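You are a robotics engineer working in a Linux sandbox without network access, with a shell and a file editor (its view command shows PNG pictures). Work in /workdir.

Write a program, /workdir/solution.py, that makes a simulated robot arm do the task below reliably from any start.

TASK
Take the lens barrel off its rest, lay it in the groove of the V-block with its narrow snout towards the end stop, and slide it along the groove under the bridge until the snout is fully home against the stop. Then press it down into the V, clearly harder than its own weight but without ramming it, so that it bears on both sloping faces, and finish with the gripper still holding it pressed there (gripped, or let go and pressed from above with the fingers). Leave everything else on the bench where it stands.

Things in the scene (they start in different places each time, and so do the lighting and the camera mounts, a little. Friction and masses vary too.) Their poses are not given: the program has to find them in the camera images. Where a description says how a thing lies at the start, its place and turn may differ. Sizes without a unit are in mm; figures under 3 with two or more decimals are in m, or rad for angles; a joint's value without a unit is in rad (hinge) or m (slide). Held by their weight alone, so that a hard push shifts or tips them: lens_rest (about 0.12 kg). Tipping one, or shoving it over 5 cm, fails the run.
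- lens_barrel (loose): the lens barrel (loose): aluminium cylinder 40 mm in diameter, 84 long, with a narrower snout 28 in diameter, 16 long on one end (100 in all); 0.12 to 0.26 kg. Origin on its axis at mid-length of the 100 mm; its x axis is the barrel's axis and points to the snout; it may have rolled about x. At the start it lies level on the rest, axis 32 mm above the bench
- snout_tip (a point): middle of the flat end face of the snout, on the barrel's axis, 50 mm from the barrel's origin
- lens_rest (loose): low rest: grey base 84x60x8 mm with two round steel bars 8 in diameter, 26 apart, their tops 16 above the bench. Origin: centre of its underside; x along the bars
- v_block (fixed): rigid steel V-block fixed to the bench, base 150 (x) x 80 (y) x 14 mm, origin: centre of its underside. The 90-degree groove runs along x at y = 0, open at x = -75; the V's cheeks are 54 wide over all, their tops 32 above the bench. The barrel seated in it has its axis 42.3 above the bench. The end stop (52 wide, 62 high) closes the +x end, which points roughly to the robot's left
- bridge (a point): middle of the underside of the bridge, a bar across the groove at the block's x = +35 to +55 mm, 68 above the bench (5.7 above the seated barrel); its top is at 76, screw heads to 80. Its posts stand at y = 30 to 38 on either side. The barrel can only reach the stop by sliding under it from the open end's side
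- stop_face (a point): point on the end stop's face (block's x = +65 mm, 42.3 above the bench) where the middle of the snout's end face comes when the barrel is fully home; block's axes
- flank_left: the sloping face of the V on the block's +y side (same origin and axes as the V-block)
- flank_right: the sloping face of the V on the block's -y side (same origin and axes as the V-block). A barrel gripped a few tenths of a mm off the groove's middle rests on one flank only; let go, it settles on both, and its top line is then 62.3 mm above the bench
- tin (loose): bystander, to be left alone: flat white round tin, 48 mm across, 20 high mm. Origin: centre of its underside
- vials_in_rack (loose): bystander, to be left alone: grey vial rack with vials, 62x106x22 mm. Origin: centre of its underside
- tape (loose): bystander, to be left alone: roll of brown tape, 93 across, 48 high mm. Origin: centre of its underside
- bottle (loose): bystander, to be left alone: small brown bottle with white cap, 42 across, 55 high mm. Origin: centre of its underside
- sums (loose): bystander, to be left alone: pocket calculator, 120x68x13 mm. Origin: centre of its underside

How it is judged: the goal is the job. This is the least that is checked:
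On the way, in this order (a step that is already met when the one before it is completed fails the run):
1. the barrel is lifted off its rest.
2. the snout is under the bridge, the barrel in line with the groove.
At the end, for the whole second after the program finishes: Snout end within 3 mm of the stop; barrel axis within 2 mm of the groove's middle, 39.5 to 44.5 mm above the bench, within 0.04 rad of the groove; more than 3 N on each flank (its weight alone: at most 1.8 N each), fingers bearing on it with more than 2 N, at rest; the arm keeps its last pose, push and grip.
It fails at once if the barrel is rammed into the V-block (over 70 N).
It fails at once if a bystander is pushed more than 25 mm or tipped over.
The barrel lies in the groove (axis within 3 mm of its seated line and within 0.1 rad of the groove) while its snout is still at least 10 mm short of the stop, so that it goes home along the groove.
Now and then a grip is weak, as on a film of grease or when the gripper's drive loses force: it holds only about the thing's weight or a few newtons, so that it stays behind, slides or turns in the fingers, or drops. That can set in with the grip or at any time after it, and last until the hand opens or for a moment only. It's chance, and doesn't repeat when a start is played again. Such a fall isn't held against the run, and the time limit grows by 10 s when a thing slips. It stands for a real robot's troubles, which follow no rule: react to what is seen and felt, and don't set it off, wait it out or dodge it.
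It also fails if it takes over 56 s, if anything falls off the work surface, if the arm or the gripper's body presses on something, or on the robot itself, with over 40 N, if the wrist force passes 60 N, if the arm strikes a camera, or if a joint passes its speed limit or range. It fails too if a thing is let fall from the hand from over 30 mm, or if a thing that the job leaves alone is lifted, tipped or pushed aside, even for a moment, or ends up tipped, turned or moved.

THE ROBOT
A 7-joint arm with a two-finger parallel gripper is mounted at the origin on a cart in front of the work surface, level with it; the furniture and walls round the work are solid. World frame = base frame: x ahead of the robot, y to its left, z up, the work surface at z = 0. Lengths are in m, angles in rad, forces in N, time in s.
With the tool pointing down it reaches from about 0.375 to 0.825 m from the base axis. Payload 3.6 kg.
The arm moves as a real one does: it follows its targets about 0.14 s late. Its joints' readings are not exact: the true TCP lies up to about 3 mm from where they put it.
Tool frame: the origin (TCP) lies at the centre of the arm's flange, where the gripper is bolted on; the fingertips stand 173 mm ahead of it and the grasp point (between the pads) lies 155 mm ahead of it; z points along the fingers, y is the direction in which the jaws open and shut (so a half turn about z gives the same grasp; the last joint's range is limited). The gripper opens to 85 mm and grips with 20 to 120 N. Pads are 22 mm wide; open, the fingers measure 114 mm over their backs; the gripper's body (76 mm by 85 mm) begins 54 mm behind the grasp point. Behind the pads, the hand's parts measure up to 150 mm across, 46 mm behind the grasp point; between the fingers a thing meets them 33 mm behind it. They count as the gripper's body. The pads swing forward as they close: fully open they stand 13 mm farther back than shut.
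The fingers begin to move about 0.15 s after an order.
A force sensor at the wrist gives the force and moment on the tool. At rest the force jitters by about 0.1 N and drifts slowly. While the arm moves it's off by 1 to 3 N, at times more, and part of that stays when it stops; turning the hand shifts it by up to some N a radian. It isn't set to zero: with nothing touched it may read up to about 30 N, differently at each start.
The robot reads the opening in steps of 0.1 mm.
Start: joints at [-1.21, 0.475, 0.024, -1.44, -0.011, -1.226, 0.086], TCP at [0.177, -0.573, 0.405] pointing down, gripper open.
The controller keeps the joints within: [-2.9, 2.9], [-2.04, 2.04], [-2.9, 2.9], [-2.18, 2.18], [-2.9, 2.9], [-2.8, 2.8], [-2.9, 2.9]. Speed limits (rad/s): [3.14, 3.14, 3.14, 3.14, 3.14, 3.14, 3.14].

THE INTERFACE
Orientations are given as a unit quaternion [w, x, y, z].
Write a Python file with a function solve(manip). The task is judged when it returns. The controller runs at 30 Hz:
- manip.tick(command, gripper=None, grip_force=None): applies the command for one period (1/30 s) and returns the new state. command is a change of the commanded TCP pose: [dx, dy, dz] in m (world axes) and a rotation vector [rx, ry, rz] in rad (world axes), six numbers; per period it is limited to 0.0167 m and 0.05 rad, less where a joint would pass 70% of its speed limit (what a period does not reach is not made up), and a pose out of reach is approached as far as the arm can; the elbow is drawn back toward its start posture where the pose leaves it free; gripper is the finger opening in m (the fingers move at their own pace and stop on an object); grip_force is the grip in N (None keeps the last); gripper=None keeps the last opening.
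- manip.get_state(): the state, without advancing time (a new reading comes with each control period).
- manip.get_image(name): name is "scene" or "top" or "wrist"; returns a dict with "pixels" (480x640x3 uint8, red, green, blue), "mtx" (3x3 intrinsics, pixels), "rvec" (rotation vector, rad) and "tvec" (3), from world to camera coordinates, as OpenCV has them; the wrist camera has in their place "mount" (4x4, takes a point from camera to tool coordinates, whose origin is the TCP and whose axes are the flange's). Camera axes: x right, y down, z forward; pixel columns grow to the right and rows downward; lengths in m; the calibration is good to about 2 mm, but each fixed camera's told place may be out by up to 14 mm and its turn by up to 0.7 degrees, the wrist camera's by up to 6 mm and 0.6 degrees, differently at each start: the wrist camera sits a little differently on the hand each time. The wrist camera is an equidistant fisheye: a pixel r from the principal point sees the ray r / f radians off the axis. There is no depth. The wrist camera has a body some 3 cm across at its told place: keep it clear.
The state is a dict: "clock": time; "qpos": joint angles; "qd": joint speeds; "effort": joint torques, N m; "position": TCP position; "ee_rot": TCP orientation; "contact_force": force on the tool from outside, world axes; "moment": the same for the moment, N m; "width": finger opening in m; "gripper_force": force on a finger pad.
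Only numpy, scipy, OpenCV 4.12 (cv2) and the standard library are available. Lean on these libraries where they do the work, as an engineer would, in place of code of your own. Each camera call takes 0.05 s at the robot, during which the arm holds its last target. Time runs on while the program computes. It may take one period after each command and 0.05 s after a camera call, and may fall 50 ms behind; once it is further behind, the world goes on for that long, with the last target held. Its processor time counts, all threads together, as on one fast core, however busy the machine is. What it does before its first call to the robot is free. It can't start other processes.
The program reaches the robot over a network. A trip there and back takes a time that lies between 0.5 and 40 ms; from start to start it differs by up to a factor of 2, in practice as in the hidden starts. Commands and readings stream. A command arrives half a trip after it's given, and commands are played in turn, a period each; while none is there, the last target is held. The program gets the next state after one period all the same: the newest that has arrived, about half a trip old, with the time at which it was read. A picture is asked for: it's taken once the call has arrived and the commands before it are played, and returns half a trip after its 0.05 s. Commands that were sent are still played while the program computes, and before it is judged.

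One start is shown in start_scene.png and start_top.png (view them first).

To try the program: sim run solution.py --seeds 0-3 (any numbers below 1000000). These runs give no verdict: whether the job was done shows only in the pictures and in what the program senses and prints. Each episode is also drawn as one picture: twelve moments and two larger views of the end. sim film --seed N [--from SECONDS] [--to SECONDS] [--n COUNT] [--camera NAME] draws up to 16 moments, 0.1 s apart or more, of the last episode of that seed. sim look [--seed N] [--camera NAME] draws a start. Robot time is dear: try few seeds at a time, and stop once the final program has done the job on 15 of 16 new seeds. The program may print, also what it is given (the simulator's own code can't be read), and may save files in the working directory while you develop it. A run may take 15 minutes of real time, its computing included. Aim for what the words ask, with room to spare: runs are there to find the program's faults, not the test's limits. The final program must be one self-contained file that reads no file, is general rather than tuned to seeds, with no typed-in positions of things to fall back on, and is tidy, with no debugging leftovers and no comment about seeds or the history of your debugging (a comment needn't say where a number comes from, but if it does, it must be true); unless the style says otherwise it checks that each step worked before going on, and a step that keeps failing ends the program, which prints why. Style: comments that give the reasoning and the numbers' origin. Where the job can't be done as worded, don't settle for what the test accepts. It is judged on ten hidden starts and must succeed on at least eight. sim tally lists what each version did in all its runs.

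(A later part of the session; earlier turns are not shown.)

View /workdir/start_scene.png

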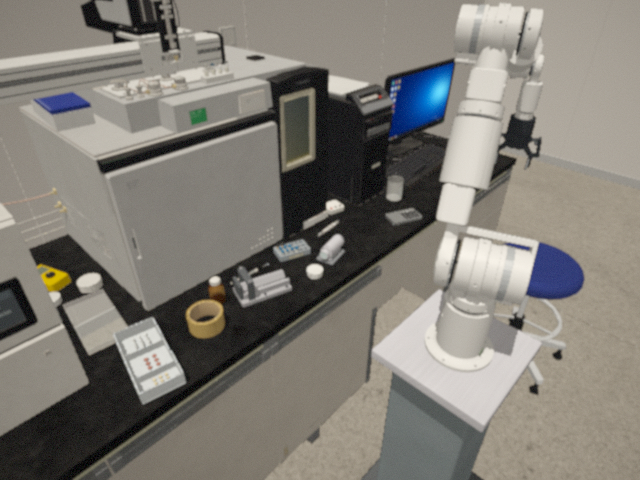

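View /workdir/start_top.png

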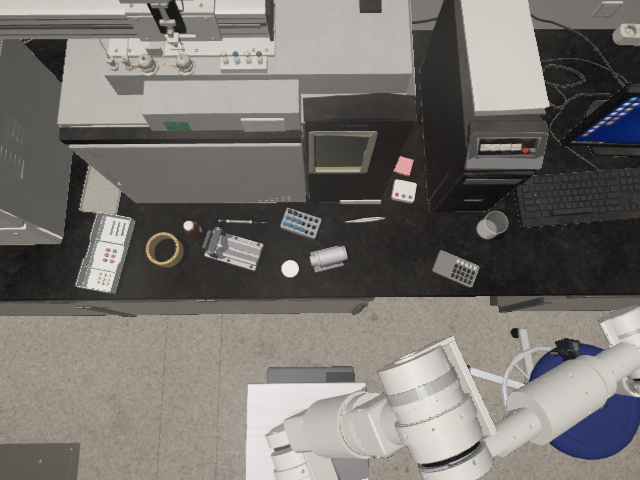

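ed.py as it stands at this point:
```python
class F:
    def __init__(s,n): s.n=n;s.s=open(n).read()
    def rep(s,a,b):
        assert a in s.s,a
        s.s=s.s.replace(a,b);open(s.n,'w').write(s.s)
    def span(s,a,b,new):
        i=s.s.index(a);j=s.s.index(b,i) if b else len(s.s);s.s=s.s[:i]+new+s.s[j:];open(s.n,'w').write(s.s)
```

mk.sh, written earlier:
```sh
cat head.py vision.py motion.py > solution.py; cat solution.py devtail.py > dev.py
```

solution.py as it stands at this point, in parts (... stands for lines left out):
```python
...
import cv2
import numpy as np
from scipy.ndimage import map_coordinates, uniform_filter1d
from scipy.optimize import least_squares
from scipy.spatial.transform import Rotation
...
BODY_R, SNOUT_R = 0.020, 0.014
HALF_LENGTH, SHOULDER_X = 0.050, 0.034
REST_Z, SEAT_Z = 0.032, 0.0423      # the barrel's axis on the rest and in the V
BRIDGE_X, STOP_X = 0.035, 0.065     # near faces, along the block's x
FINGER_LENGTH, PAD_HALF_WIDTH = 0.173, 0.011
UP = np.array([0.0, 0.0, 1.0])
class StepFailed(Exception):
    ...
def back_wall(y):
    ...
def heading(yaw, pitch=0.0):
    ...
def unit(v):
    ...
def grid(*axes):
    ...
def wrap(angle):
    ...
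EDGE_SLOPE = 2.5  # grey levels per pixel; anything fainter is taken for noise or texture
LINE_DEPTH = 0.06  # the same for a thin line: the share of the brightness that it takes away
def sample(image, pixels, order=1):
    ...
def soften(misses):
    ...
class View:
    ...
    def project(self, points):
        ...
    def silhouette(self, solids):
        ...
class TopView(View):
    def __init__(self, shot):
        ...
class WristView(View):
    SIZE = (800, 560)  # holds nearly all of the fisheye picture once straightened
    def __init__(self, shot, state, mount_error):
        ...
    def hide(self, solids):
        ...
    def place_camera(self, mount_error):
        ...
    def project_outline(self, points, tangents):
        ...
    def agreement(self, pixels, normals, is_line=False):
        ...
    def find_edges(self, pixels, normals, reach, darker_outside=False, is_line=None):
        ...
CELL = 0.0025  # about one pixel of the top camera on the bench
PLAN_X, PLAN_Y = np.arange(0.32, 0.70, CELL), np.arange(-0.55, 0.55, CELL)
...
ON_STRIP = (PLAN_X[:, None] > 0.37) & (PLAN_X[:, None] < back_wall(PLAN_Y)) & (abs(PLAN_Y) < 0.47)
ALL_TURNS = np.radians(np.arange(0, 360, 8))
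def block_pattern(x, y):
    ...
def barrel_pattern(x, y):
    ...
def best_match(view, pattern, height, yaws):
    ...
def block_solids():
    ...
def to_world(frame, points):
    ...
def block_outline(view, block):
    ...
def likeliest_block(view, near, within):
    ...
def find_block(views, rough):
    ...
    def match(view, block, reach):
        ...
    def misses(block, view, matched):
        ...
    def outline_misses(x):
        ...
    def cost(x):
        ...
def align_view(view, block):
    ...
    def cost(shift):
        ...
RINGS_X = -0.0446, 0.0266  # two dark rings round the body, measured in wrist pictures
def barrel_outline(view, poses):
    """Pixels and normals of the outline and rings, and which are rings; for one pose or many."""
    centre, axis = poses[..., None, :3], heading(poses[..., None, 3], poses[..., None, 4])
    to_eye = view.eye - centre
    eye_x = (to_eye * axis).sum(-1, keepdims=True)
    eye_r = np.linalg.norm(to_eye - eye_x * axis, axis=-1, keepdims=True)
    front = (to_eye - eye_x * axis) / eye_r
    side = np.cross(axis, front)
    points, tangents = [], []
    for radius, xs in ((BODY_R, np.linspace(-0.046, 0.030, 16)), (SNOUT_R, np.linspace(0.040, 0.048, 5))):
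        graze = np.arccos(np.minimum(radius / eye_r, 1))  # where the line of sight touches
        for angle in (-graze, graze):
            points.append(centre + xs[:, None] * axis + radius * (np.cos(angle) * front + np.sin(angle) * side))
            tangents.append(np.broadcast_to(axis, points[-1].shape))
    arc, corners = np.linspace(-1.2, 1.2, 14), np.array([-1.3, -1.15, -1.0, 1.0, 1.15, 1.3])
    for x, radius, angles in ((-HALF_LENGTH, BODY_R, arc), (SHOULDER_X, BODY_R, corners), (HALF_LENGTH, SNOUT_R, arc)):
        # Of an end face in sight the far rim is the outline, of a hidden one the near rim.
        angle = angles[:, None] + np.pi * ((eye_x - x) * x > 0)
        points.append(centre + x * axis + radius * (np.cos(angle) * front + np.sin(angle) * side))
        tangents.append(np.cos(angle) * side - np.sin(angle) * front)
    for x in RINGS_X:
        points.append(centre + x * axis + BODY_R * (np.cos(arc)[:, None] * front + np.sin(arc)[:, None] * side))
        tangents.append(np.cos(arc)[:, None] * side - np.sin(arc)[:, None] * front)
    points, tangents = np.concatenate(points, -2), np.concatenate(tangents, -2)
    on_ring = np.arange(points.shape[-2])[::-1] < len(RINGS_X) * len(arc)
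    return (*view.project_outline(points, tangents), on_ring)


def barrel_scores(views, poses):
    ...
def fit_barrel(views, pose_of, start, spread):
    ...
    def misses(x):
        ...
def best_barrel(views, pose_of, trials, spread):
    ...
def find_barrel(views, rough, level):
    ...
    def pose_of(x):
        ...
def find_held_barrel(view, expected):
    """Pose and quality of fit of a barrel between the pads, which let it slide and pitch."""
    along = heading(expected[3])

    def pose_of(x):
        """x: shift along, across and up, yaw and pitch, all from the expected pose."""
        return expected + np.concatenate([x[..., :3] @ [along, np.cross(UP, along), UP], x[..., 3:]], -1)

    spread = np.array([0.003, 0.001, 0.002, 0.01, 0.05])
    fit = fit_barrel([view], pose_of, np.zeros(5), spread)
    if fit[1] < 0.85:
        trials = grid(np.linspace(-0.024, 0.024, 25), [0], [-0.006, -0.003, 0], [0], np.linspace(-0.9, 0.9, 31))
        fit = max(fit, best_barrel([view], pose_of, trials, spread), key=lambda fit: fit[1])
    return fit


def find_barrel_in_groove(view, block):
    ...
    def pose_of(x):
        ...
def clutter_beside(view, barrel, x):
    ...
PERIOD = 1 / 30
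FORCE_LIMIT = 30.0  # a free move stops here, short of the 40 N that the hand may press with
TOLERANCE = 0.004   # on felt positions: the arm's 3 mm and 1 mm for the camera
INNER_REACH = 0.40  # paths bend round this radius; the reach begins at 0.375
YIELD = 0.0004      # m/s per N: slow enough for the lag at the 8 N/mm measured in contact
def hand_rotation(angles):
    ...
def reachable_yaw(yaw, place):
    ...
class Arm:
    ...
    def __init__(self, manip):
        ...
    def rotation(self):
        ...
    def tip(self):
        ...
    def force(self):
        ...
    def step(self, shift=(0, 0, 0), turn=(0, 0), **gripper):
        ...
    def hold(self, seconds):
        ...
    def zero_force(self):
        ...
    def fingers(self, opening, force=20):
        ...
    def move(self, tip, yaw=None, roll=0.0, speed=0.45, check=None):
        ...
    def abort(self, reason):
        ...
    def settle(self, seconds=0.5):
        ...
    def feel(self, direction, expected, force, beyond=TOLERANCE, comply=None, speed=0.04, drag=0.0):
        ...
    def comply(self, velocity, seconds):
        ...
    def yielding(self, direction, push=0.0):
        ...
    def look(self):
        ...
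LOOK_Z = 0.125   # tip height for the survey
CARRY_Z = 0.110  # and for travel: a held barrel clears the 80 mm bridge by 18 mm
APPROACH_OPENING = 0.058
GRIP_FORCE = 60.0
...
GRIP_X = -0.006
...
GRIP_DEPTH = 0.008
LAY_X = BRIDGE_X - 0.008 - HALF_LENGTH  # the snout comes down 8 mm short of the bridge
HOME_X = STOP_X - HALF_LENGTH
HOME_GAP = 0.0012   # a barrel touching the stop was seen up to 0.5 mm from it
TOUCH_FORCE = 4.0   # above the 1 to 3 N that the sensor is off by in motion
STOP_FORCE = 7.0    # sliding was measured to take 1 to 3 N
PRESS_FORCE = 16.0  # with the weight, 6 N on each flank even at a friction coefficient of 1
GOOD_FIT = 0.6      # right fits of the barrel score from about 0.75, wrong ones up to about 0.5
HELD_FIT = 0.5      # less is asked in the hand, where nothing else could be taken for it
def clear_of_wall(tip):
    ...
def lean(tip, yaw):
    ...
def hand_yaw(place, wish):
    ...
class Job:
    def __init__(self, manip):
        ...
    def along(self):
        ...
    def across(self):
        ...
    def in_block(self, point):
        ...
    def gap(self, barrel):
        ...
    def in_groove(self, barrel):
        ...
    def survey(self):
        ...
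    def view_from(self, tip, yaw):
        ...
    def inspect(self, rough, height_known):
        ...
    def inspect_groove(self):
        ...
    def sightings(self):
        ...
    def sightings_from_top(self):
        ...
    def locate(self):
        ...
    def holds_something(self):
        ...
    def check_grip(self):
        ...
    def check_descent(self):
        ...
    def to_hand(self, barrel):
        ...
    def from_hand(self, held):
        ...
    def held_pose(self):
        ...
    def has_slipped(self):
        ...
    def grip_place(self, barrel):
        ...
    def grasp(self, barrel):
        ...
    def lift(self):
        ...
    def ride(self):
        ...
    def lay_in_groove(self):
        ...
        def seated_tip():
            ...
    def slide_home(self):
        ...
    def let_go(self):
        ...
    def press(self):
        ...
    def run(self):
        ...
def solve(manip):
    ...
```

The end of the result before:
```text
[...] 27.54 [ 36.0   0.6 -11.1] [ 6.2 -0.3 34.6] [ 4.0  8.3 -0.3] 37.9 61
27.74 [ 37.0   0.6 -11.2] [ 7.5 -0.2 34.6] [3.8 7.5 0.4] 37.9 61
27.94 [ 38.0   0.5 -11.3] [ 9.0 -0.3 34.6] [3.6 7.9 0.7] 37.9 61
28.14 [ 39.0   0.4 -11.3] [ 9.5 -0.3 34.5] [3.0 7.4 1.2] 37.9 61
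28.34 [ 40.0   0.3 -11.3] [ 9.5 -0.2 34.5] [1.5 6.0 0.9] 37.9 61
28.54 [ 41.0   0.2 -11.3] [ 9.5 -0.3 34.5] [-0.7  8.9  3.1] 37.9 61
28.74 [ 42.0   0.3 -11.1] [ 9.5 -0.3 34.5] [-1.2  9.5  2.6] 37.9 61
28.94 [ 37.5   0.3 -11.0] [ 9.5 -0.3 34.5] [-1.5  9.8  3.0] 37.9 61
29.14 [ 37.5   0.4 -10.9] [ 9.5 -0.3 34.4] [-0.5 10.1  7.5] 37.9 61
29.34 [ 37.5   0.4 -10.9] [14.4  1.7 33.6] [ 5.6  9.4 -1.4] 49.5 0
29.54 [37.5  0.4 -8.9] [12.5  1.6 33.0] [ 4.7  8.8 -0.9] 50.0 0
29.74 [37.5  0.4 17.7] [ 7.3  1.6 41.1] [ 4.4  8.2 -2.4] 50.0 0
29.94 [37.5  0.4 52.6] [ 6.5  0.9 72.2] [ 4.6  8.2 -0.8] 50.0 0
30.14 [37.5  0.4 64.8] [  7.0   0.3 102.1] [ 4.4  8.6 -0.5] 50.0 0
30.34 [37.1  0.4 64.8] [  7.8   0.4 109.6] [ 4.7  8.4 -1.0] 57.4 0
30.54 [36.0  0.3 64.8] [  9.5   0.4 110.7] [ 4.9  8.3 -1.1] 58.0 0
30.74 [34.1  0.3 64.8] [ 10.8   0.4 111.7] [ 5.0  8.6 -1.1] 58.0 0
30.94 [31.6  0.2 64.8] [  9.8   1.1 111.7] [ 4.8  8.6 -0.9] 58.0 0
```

```bash
cd /workdir; python3 - <<'E'
from ed import F
v=F('vision.py')
v.span("    points, tangents = [], []\n    for radius, xs","    on_ring =",'''
    def outward(angle):
        return np.cos(angle) * front + np.sin(angle) * side

    parts = []  # (points, tangents)
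    for radius, xs in ((BODY_R, np.linspace(-0.046, 0.030, 16)), (SNOUT_R, np.linspace(0.040, 0.048, 5))):
        graze = np.arccos(np.minimum(radius / eye_r, 1))  # where the line of sight touches
        for angle in (-graze, graze):
            line = centre + xs[:, None] * axis + radius * outward(angle)
            parts.append((line, np.broadcast_to(axis, line.shape)))
    arc, corners = grid(np.linspace(-1.2, 1.2, 14)), grid([-1.3, -1.15, -1.0, 1.0, 1.15, 1.3])
    rims = (-HALF_LENGTH, BODY_R, arc), (SHOULDER_X, BODY_R, corners), (HALF_LENGTH, SNOUT_R, arc)
    for x, radius, angles in rims:
        # Of an end face in sight the far rim is the outline, of a hidden one the near rim.
        angles = angles + np.pi * ((eye_x - x) * x > 0)
        parts.append((centre + x * axis + radius * outward(angles), outward(angles + np.pi / 2)))
    for x in RINGS_X:
        parts.append((centre + x * axis + BODY_R * outward(arc), outward(arc + np.pi / 2)))
    points, tangents = (np.concatenate(column, -2) for column in zip(*parts))
''')
v.rep("[-0.006, -0.003, 0], [0], np.linspace(-0.9","[-0.006, -0.003, 0],\n                      [0], np.linspace(-0.9")
v.rep("    if fit[1] < 0.85:\n","    if fit[1] < 0.85:  # not plainly where it was: try every slide and pitch\n")
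E
sh mk.sh; sim run solution.py --seeds 100-107 | grep -v 'drawn\|printed'
```

```text
seed 100: ran (33.98 s, 1.44 s of it while the program computed)
  peaks (forces smoothed over 0.04 s; joint_speed as a share of its limit): {'wrist_N': 23.09, 'joint_speed': 0.59}
    block at [0.4554 0.1115 1.2986], fit 0.77
    barrel at [ 4.9270e-01 -1.0460e-01  3.1200e-02  2.2789e+00 -4.0000e-04], fit 0.86
    slide ended -1.2 mm from the expected stop, at 7.2 N
    barrel seen in the V, 0.3 mm from the stop, fit 0.81
    done: barrel home and pressed with 21.7 N
seed 101: ran (34.58 s, 1.49 s of it while the program computed)
  peaks (forces smoothed over 0.04 s; joint_speed as a share of its limit): {'wrist_N': 16.34, 'joint_speed': 0.44}
    block at [ 0.497  -0.2081  1.6335], fit 0.85
    barrel at [ 5.0440e-01  2.0530e-01  3.2400e-02  1.8476e+00 -1.0000e-04], fit 0.88
    slide ended 0.9 mm from the expected stop, at 6.8 N
    barrel seen in the V, -0.0 mm from the stop, fit 0.96
    done: barrel home and pressed with 16.0 N
seed 102: ran (34.49 s, 1.44 s of it while the program computed)
  peaks (forces smoothed over 0.04 s; joint_speed as a share of its limit): {'wrist_N': 17.91, 'joint_speed': 0.45}
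    block at [0.4876 0.1399 1.4562], fit 0.86
    barrel at [ 5.0230e-01 -1.6200e-01  3.0900e-02  7.7642e+00 -1.0000e-04], fit 0.96
    slide ended -0.1 mm from the expected stop, at 8.5 N
    barrel seen in the V, 0.3 mm from the stop, fit 0.91
    done: barrel home and pressed with 17.8 N
seed 103: ran (34.69 s, 1.44 s of it while the program computed)
  peaks (forces smoothed over 0.04 s; joint_speed as a share of its limit): {'wrist_N': 17.1, 'joint_speed': 0.45}
    block at [ 0.4614 -0.2161  1.7874], fit 0.84
    barrel at [ 4.8600e-01  2.3620e-01  3.0000e-02  1.8928e+00 -3.0000e-04], fit 0.97
    slide ended 1.4 mm from the expected stop, at 7.8 N
    barrel seen in the V, 0.0 mm from the stop, fit 0.88
    done: barrel home and pressed with 16.3 N
seed 104: ran (41.38 s, 1.89 s of it while the program computed)
  peaks (forces smoothed over 0.04 s; joint_speed as a share of its limit): {'wrist_N': 17.88, 'joint_speed': 0.5}
    block at [0.473  0.1827 1.3516], fit 0.90
    barrel at [ 4.4040e-01 -2.2140e-01  3.2000e-02  1.6918e+00  2.0000e-04], fit 0.98
    16.2 s: the grip does not hold the barrel
    barrel at [ 4.4200e-01 -2.2140e-01  3.2200e-02  1.6926e+00  2.0000e-04], fit 0.96
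    slide ended 0.7 mm from the expected stop, at 7.1 N
    barrel seen in the V, -0.1 mm from the stop, fit 0.97
    done: barrel home and pressed with 18.0 N
seed 105: ran (34.89 s, 1.44 s of it while the program computed)
  peaks (forces smoothed over 0.04 s; joint_speed as a share of its limit): {'wrist_N': 19.54, 'joint_speed': 0.47}
    block at [0.4326 0.1653 1.5862], fit 0.81
    barrel at [ 4.8840e-01 -1.4630e-01  3.2300e-02  8.3657e+00  1.0000e-04], fit 0.96
    slide ended -4.0 mm from the expected stop, at 1.9 N
    25.7 s: the end stop was not felt where it is
    barrel seen in the V, 0.3 mm from the stop, fit 0.99
    done: barrel home and pressed with 19.8 N
seed 106: ran (42.55 s, 1.9 s of it while the program computed)
  peaks (forces smoothed over 0.04 s; joint_speed as a share of its limit): {'wrist_N': 16.39, 'joint_speed': 0.45}
    block at [ 0.4373 -0.2025  1.5469], fit 0.88
    barrel at [ 0.4834  0.2297  0.0316  1.407  -0.    ], fit 0.93
    15.7 s: the grip does not hold the barrel
    barrel at [ 4.839e-01  2.298e-01  3.140e-02  1.411e+00 -2.000e-04], fit 0.91
    slide ended 1.4 mm from the expected stop, at 8.1 N
    barrel seen in the V, 0.2 mm from the stop, fit 0.96
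    done: barrel home and pressed with 16.1 N
seed 107: ran (35.73 s, 1.44 s of it while the program computed)
  peaks (forces smoothed over 0.04 s; joint_speed as a share of its limit): {'wrist_N': 18.47, 'joint_speed': 0.44}
    block at [0.5166 0.1975 1.7203], fit 0.77
    barrel at [ 4.5420e-01 -2.7640e-01  2.9200e-02  1.7939e+00 -3.0000e-04], fit 0.86
    slide ended 0.6 mm from the expected stop, at 7.2 N
    barrel seen in the V, 0.1 mm from the stop, fit 0.96
    done: barrel home and pressed with 18.4 N
8 run
```

```bash
cd /workdir; sim run solution.py --seeds 108-115 | grep -v 'drawn\|printed'; python3 -c "
import cv2,glob,numpy as np
for k,r in enumerate((range(100,108),range(108,116))):
    o=[cv2.resize(cv2.imread(sorted(glob.glob(f'pics/film_*_{s}.png'))[-1])[675:],None,fx=.82,fy=.82) for s in r]
    cv2.imwrite(f'e{k}.png',np.vstack([np.hstack(o[i:i+2]) for i in (0,2,4,6)]))"; sim tally
```

View /workdir/e0.png

View /workdir/e1.png

```text
seed 108: ran (40.45 s, 1.48 s of it while the program computed)
  peaks (forces smoothed over 0.04 s; joint_speed as a share of its limit): {'wrist_N': 22.59, 'joint_speed': 0.46}
    block at [0.4667 0.1154 1.482 ], fit 0.86
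    barrel at [ 4.7960e-01 -3.3160e-01  3.1400e-02  8.4794e+00 -3.0000e-04], fit 0.97
    slide ended -0.8 mm from the expected stop, at 8.0 N
    barrel seen in the V, 0.2 mm from the stop, fit 0.91
    done: barrel home and pressed with 15.8 N
seed 109: ran (34.32 s, 1.44 s of it while the program computed)
  peaks (forces smoothed over 0.04 s; joint_speed as a share of its limit): {'wrist_N': 16.53, 'joint_speed': 0.44}
    block at [ 0.4381 -0.2471  1.4648], fit 0.85
    barrel at [0.4242 0.1234 0.0326 1.6341 0.    ], fit 0.96
    slide ended 0.5 mm from the expected stop, at 7.2 N
    barrel seen in the V, -0.1 mm from the stop, fit 0.99
    done: barrel home and pressed with 16.3 N
seed 110: ran (35.49 s, 1.5 s of it while the program computed)
  peaks (forces smoothed over 0.04 s; joint_speed as a share of its limit): {'wrist_N': 18.32, 'joint_speed': 0.46}
    block at [ 0.4493 -0.1596  1.5724], fit 0.84
    barrel at [4.9030e-01 3.0630e-01 3.1900e-02 2.0989e+00 2.0000e-04], fit 0.96
    slide ended 1.0 mm from the expected stop, at 8.5 N
    barrel seen in the V, 0.2 mm from the stop, fit 0.99
    done: barrel home and pressed with 18.3 N
seed 111: ran (34.56 s, 1.45 s of it while the program computed)
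  peaks (forces smoothed over 0.04 s; joint_speed as a share of its limit): {'wrist_N': 18.84, 'joint_speed': 0.44}
    block at [0.47   0.1779 1.674 ], fit 0.91
    barrel at [ 4.5110e-01 -1.6220e-01  3.1700e-02  8.1255e+00  1.0000e-04], fit 0.95
    slide ended 0.4 mm from the expected stop, at 8.4 N
    barrel seen in the V, -0.0 mm from the stop, fit 0.99
    done: barrel home and pressed with 18.7 N
seed 112: ran (35.84 s, 1.62 s of it while the program computed)
  peaks (forces smoothed over 0.04 s; joint_speed as a share of its limit): {'wrist_N': 18.53, 'joint_speed': 0.49}
    block at [0.501  0.1954 1.2907], fit 0.89
    barrel at [ 5.0350e-01 -2.2900e-01  3.1900e-02  1.3895e+00  2.0000e-04], fit 0.92
    slide ended -0.6 mm from the expected stop, at 7.9 N
    barrel seen in the V, 0.1 mm from the stop, fit 0.93
    done: barrel home and pressed with 18.5 N
seed 113: ran (35.18 s, 1.47 s of it while the program computed)
  peaks (forces smoothed over 0.04 s; joint_speed as a share of its limit): {'wrist_N': 20.13, 'joint_speed': 0.45}
    block at [0.4421 0.1423 1.6401], fit 0.88
    barrel at [ 0.5168 -0.1774  0.032   1.4649  0.    ], fit 0.95
    slide ended 0.1 mm from the expected stop, at 7.6 N
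    barrel seen in the V, 0.0 mm from the stop, fit 0.99
    done: barrel home and pressed with 20.2 N
seed 114: ran (34.73 s, 1.59 s of it while the program computed)
  peaks (forces smoothed over 0.04 s; joint_speed as a share of its limit): {'wrist_N': 18.17, 'joint_speed': 0.44}
    block at [ 0.4901 -0.2746  1.6963], fit 0.80
    barrel at [4.5290e-01 2.0780e-01 2.9800e-02 1.6691e+00 1.0000e-04], fit 0.93
    slide ended 1.0 mm from the expected stop, at 6.8 N
    barrel seen in the V, 0.2 mm from the stop, fit 0.96
    done: barrel home and pressed with 17.9 N
seed 115: ran (34.65 s, 1.44 s of it while the program computed)
  peaks (forces smoothed over 0.04 s; joint_speed as a share of its limit): {'wrist_N': 17.61, 'joint_speed': 0.44}
    block at [ 0.5142 -0.3282  1.7652], fit 0.68
    barrel at [4.6420e-01 1.8410e-01 2.7600e-02 1.1825e+00 1.0000e-04], fit 0.94
    slide ended 2.5 mm from the expected stop, at 7.0 N
    barrel seen in the V, 0.5 mm from the stop, fit 0.99
    done: barrel home and pressed with 17.7 N
8 run
version 1, p0.py: 8 runs, on seeds 0-7; peak wrist force 0 N, highest fall 0 mm, largest shift of a thing to be left alone 0 mm
version 2, p1.py: 3 runs, on seeds 1-3; peak wrist force 4 N, highest fall 0 mm, largest shift of a thing to be left alone 0 mm
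version 3, dev.py: 2 runs, on seeds 1-2; peak wrist force 44 N, highest fall 3 mm, largest shift of a thing to be left alone 0 mm
version 4, dev.py: 4 runs, on seeds 1-2,6-7; peak wrist force 19 N, highest fall 0 mm, largest shift of a thing to be left alone 0 mm
version 5, dev.py: 6 runs, on seeds 8-13; peak wrist force 20 N, highest fall 0 mm, largest shift of a thing to be left alone 0 mm
version 6, dev2.py: 4 runs, on seeds 14-17; peak wrist force 48 N, highest fall 726 mm, largest shift of a thing to be left alone 18 mm
version 7, dev2.py: 4 runs, on seeds 14,18-20; peak wrist force 43 N, highest fall 64 mm, largest shift of a thing to be left alone 10 mm
version 8, dev2.py: 1 runs, on seeds 21; peak wrist force 17 N, highest fall 0 mm, largest shift of a thing to be left alone 0 mm
version 9, solution.py as it stands: 16 runs, on seeds 100-115; peak wrist force 23 N, highest fall 0 mm, largest shift of a thing to be left alone 0 mm
```

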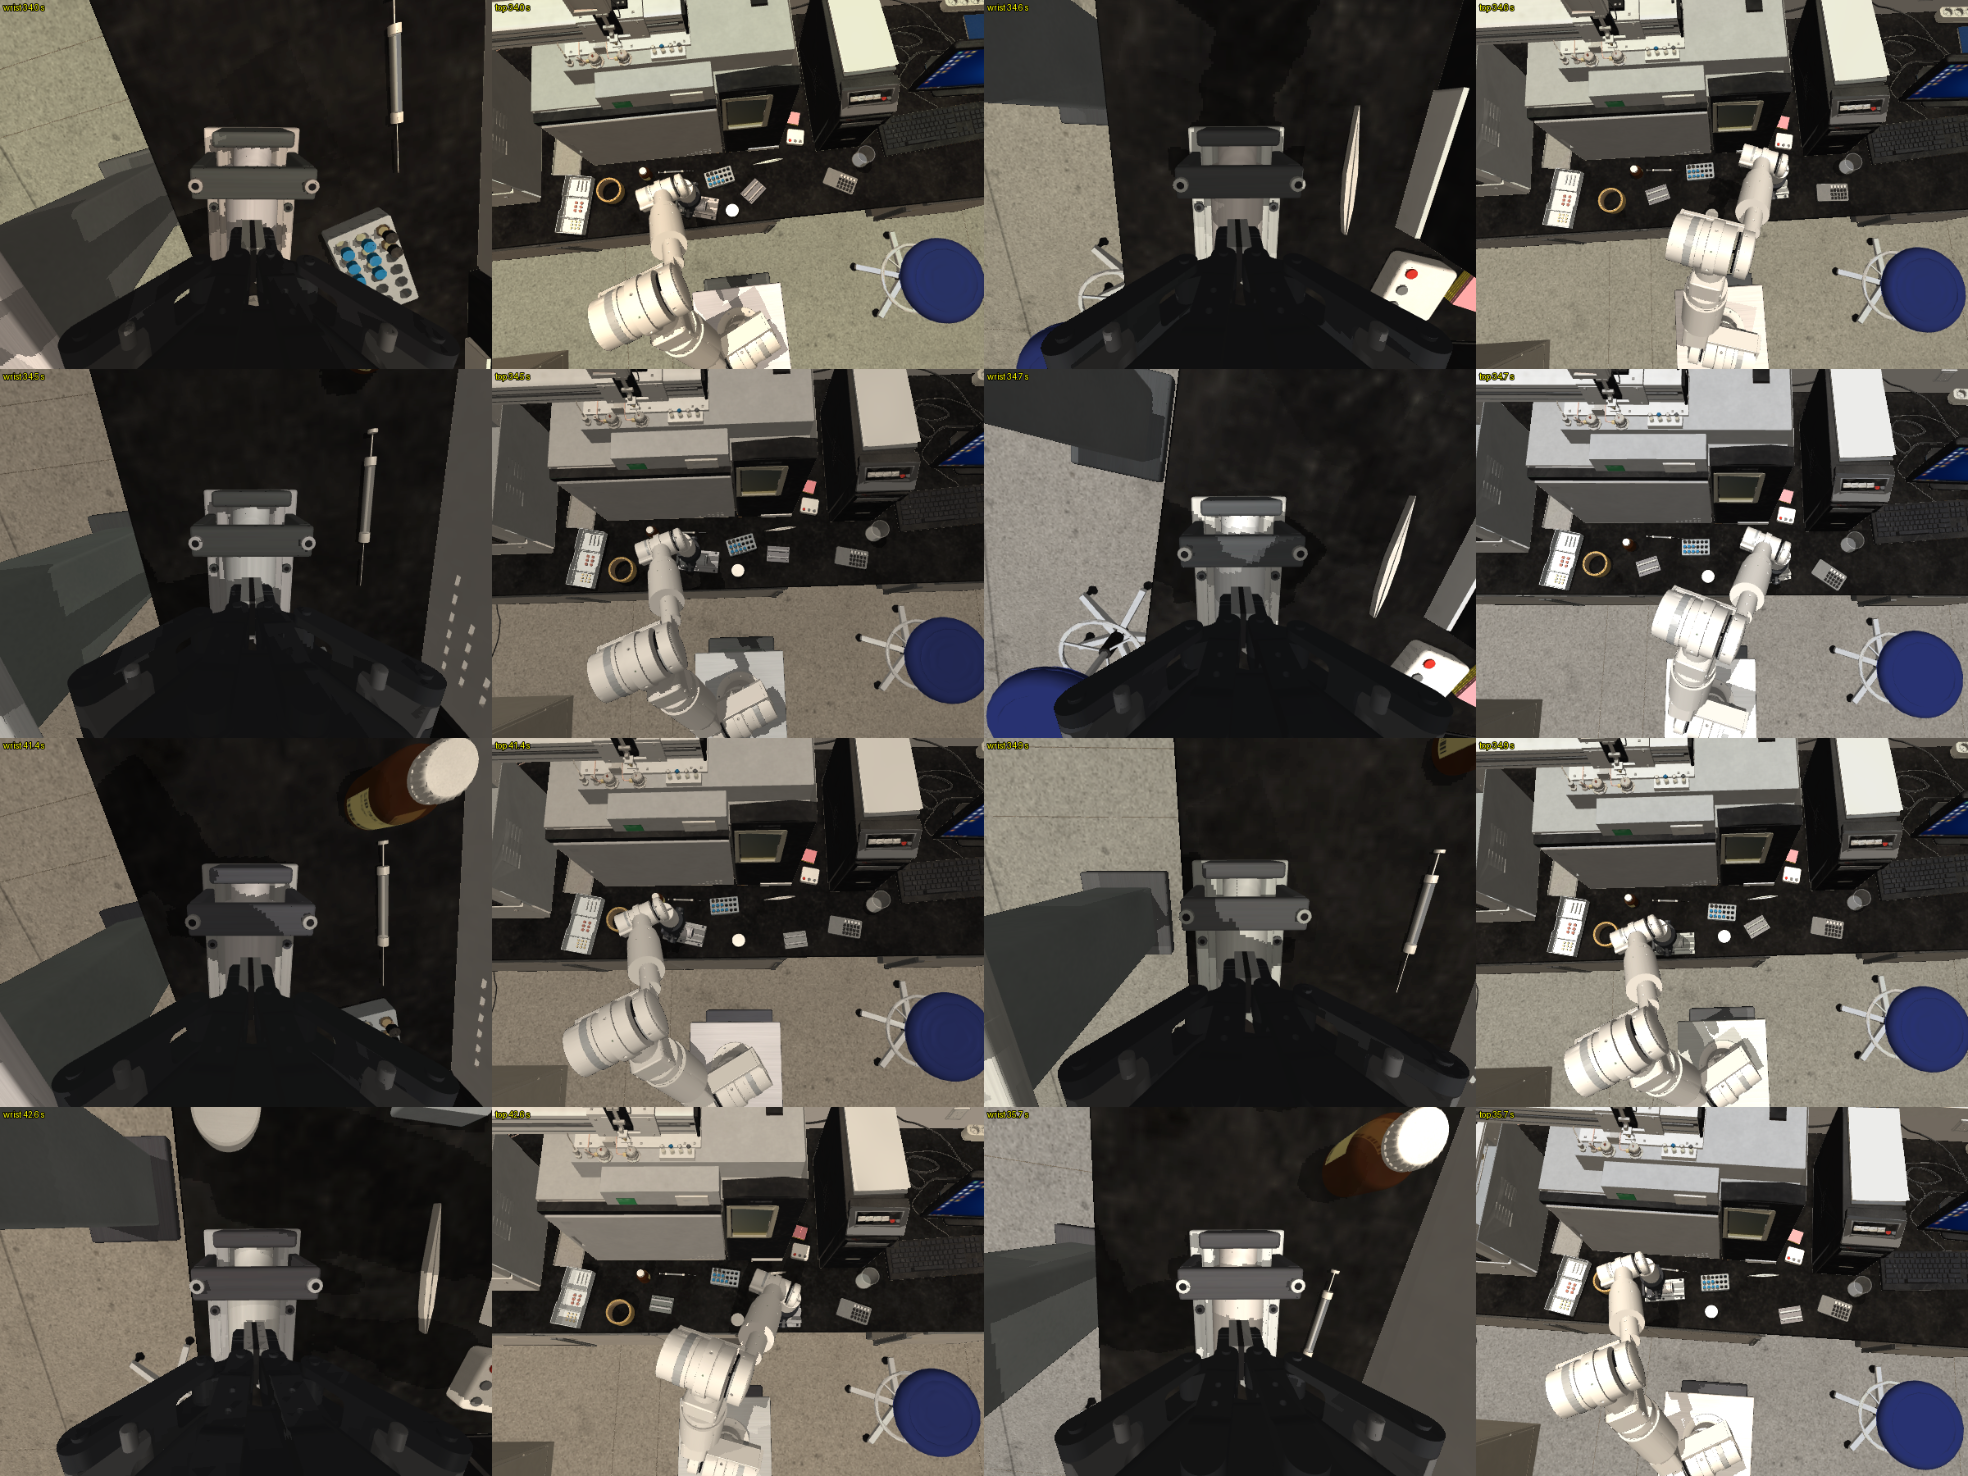

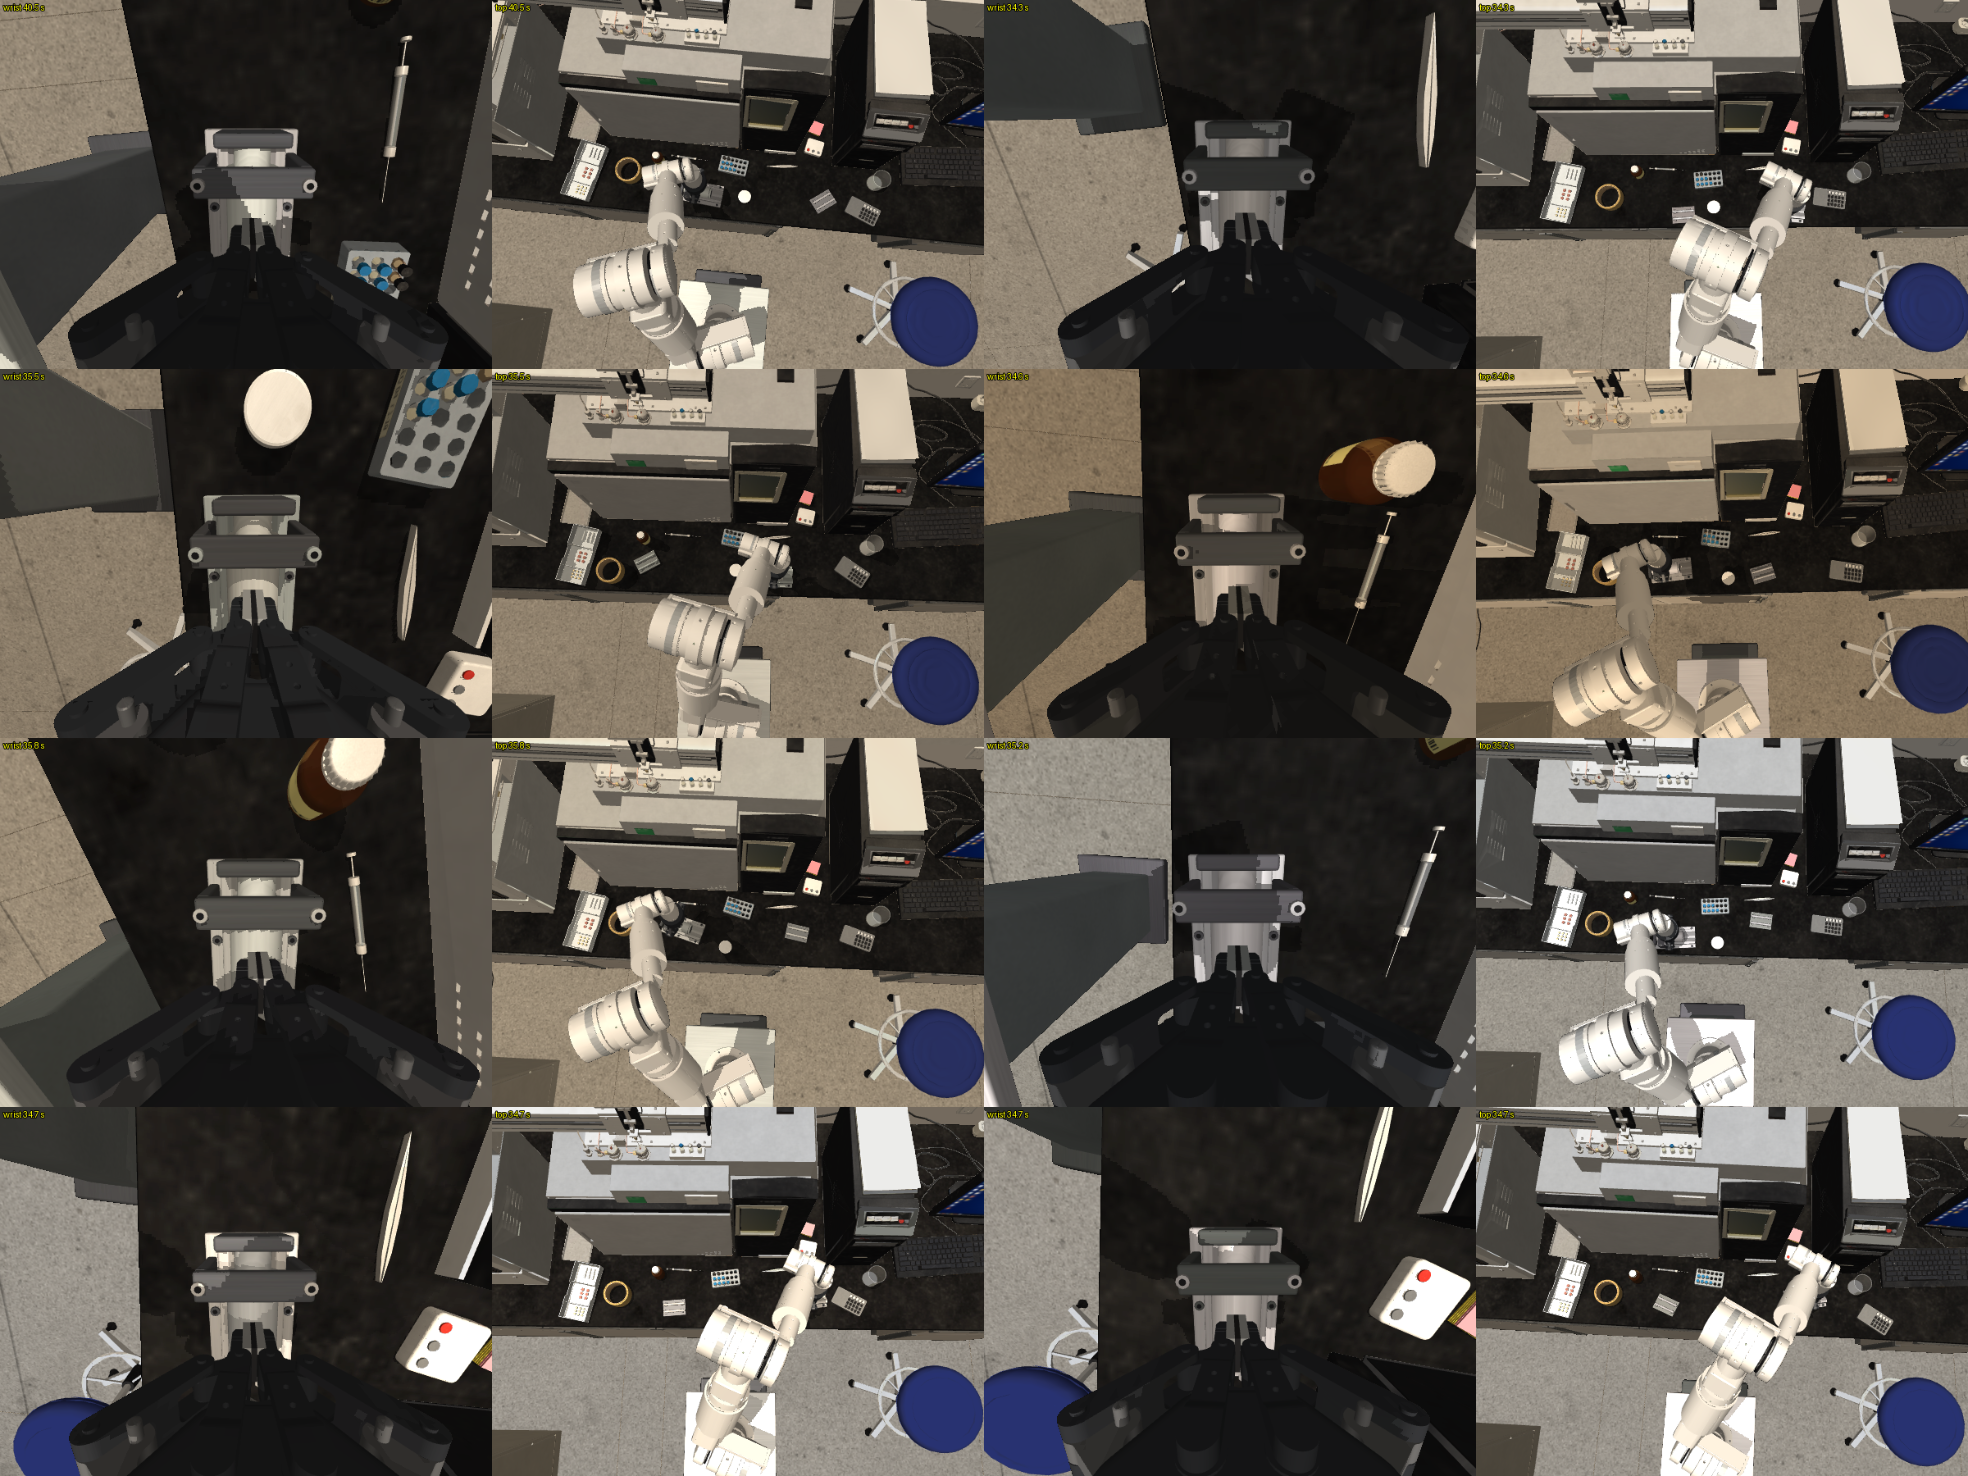

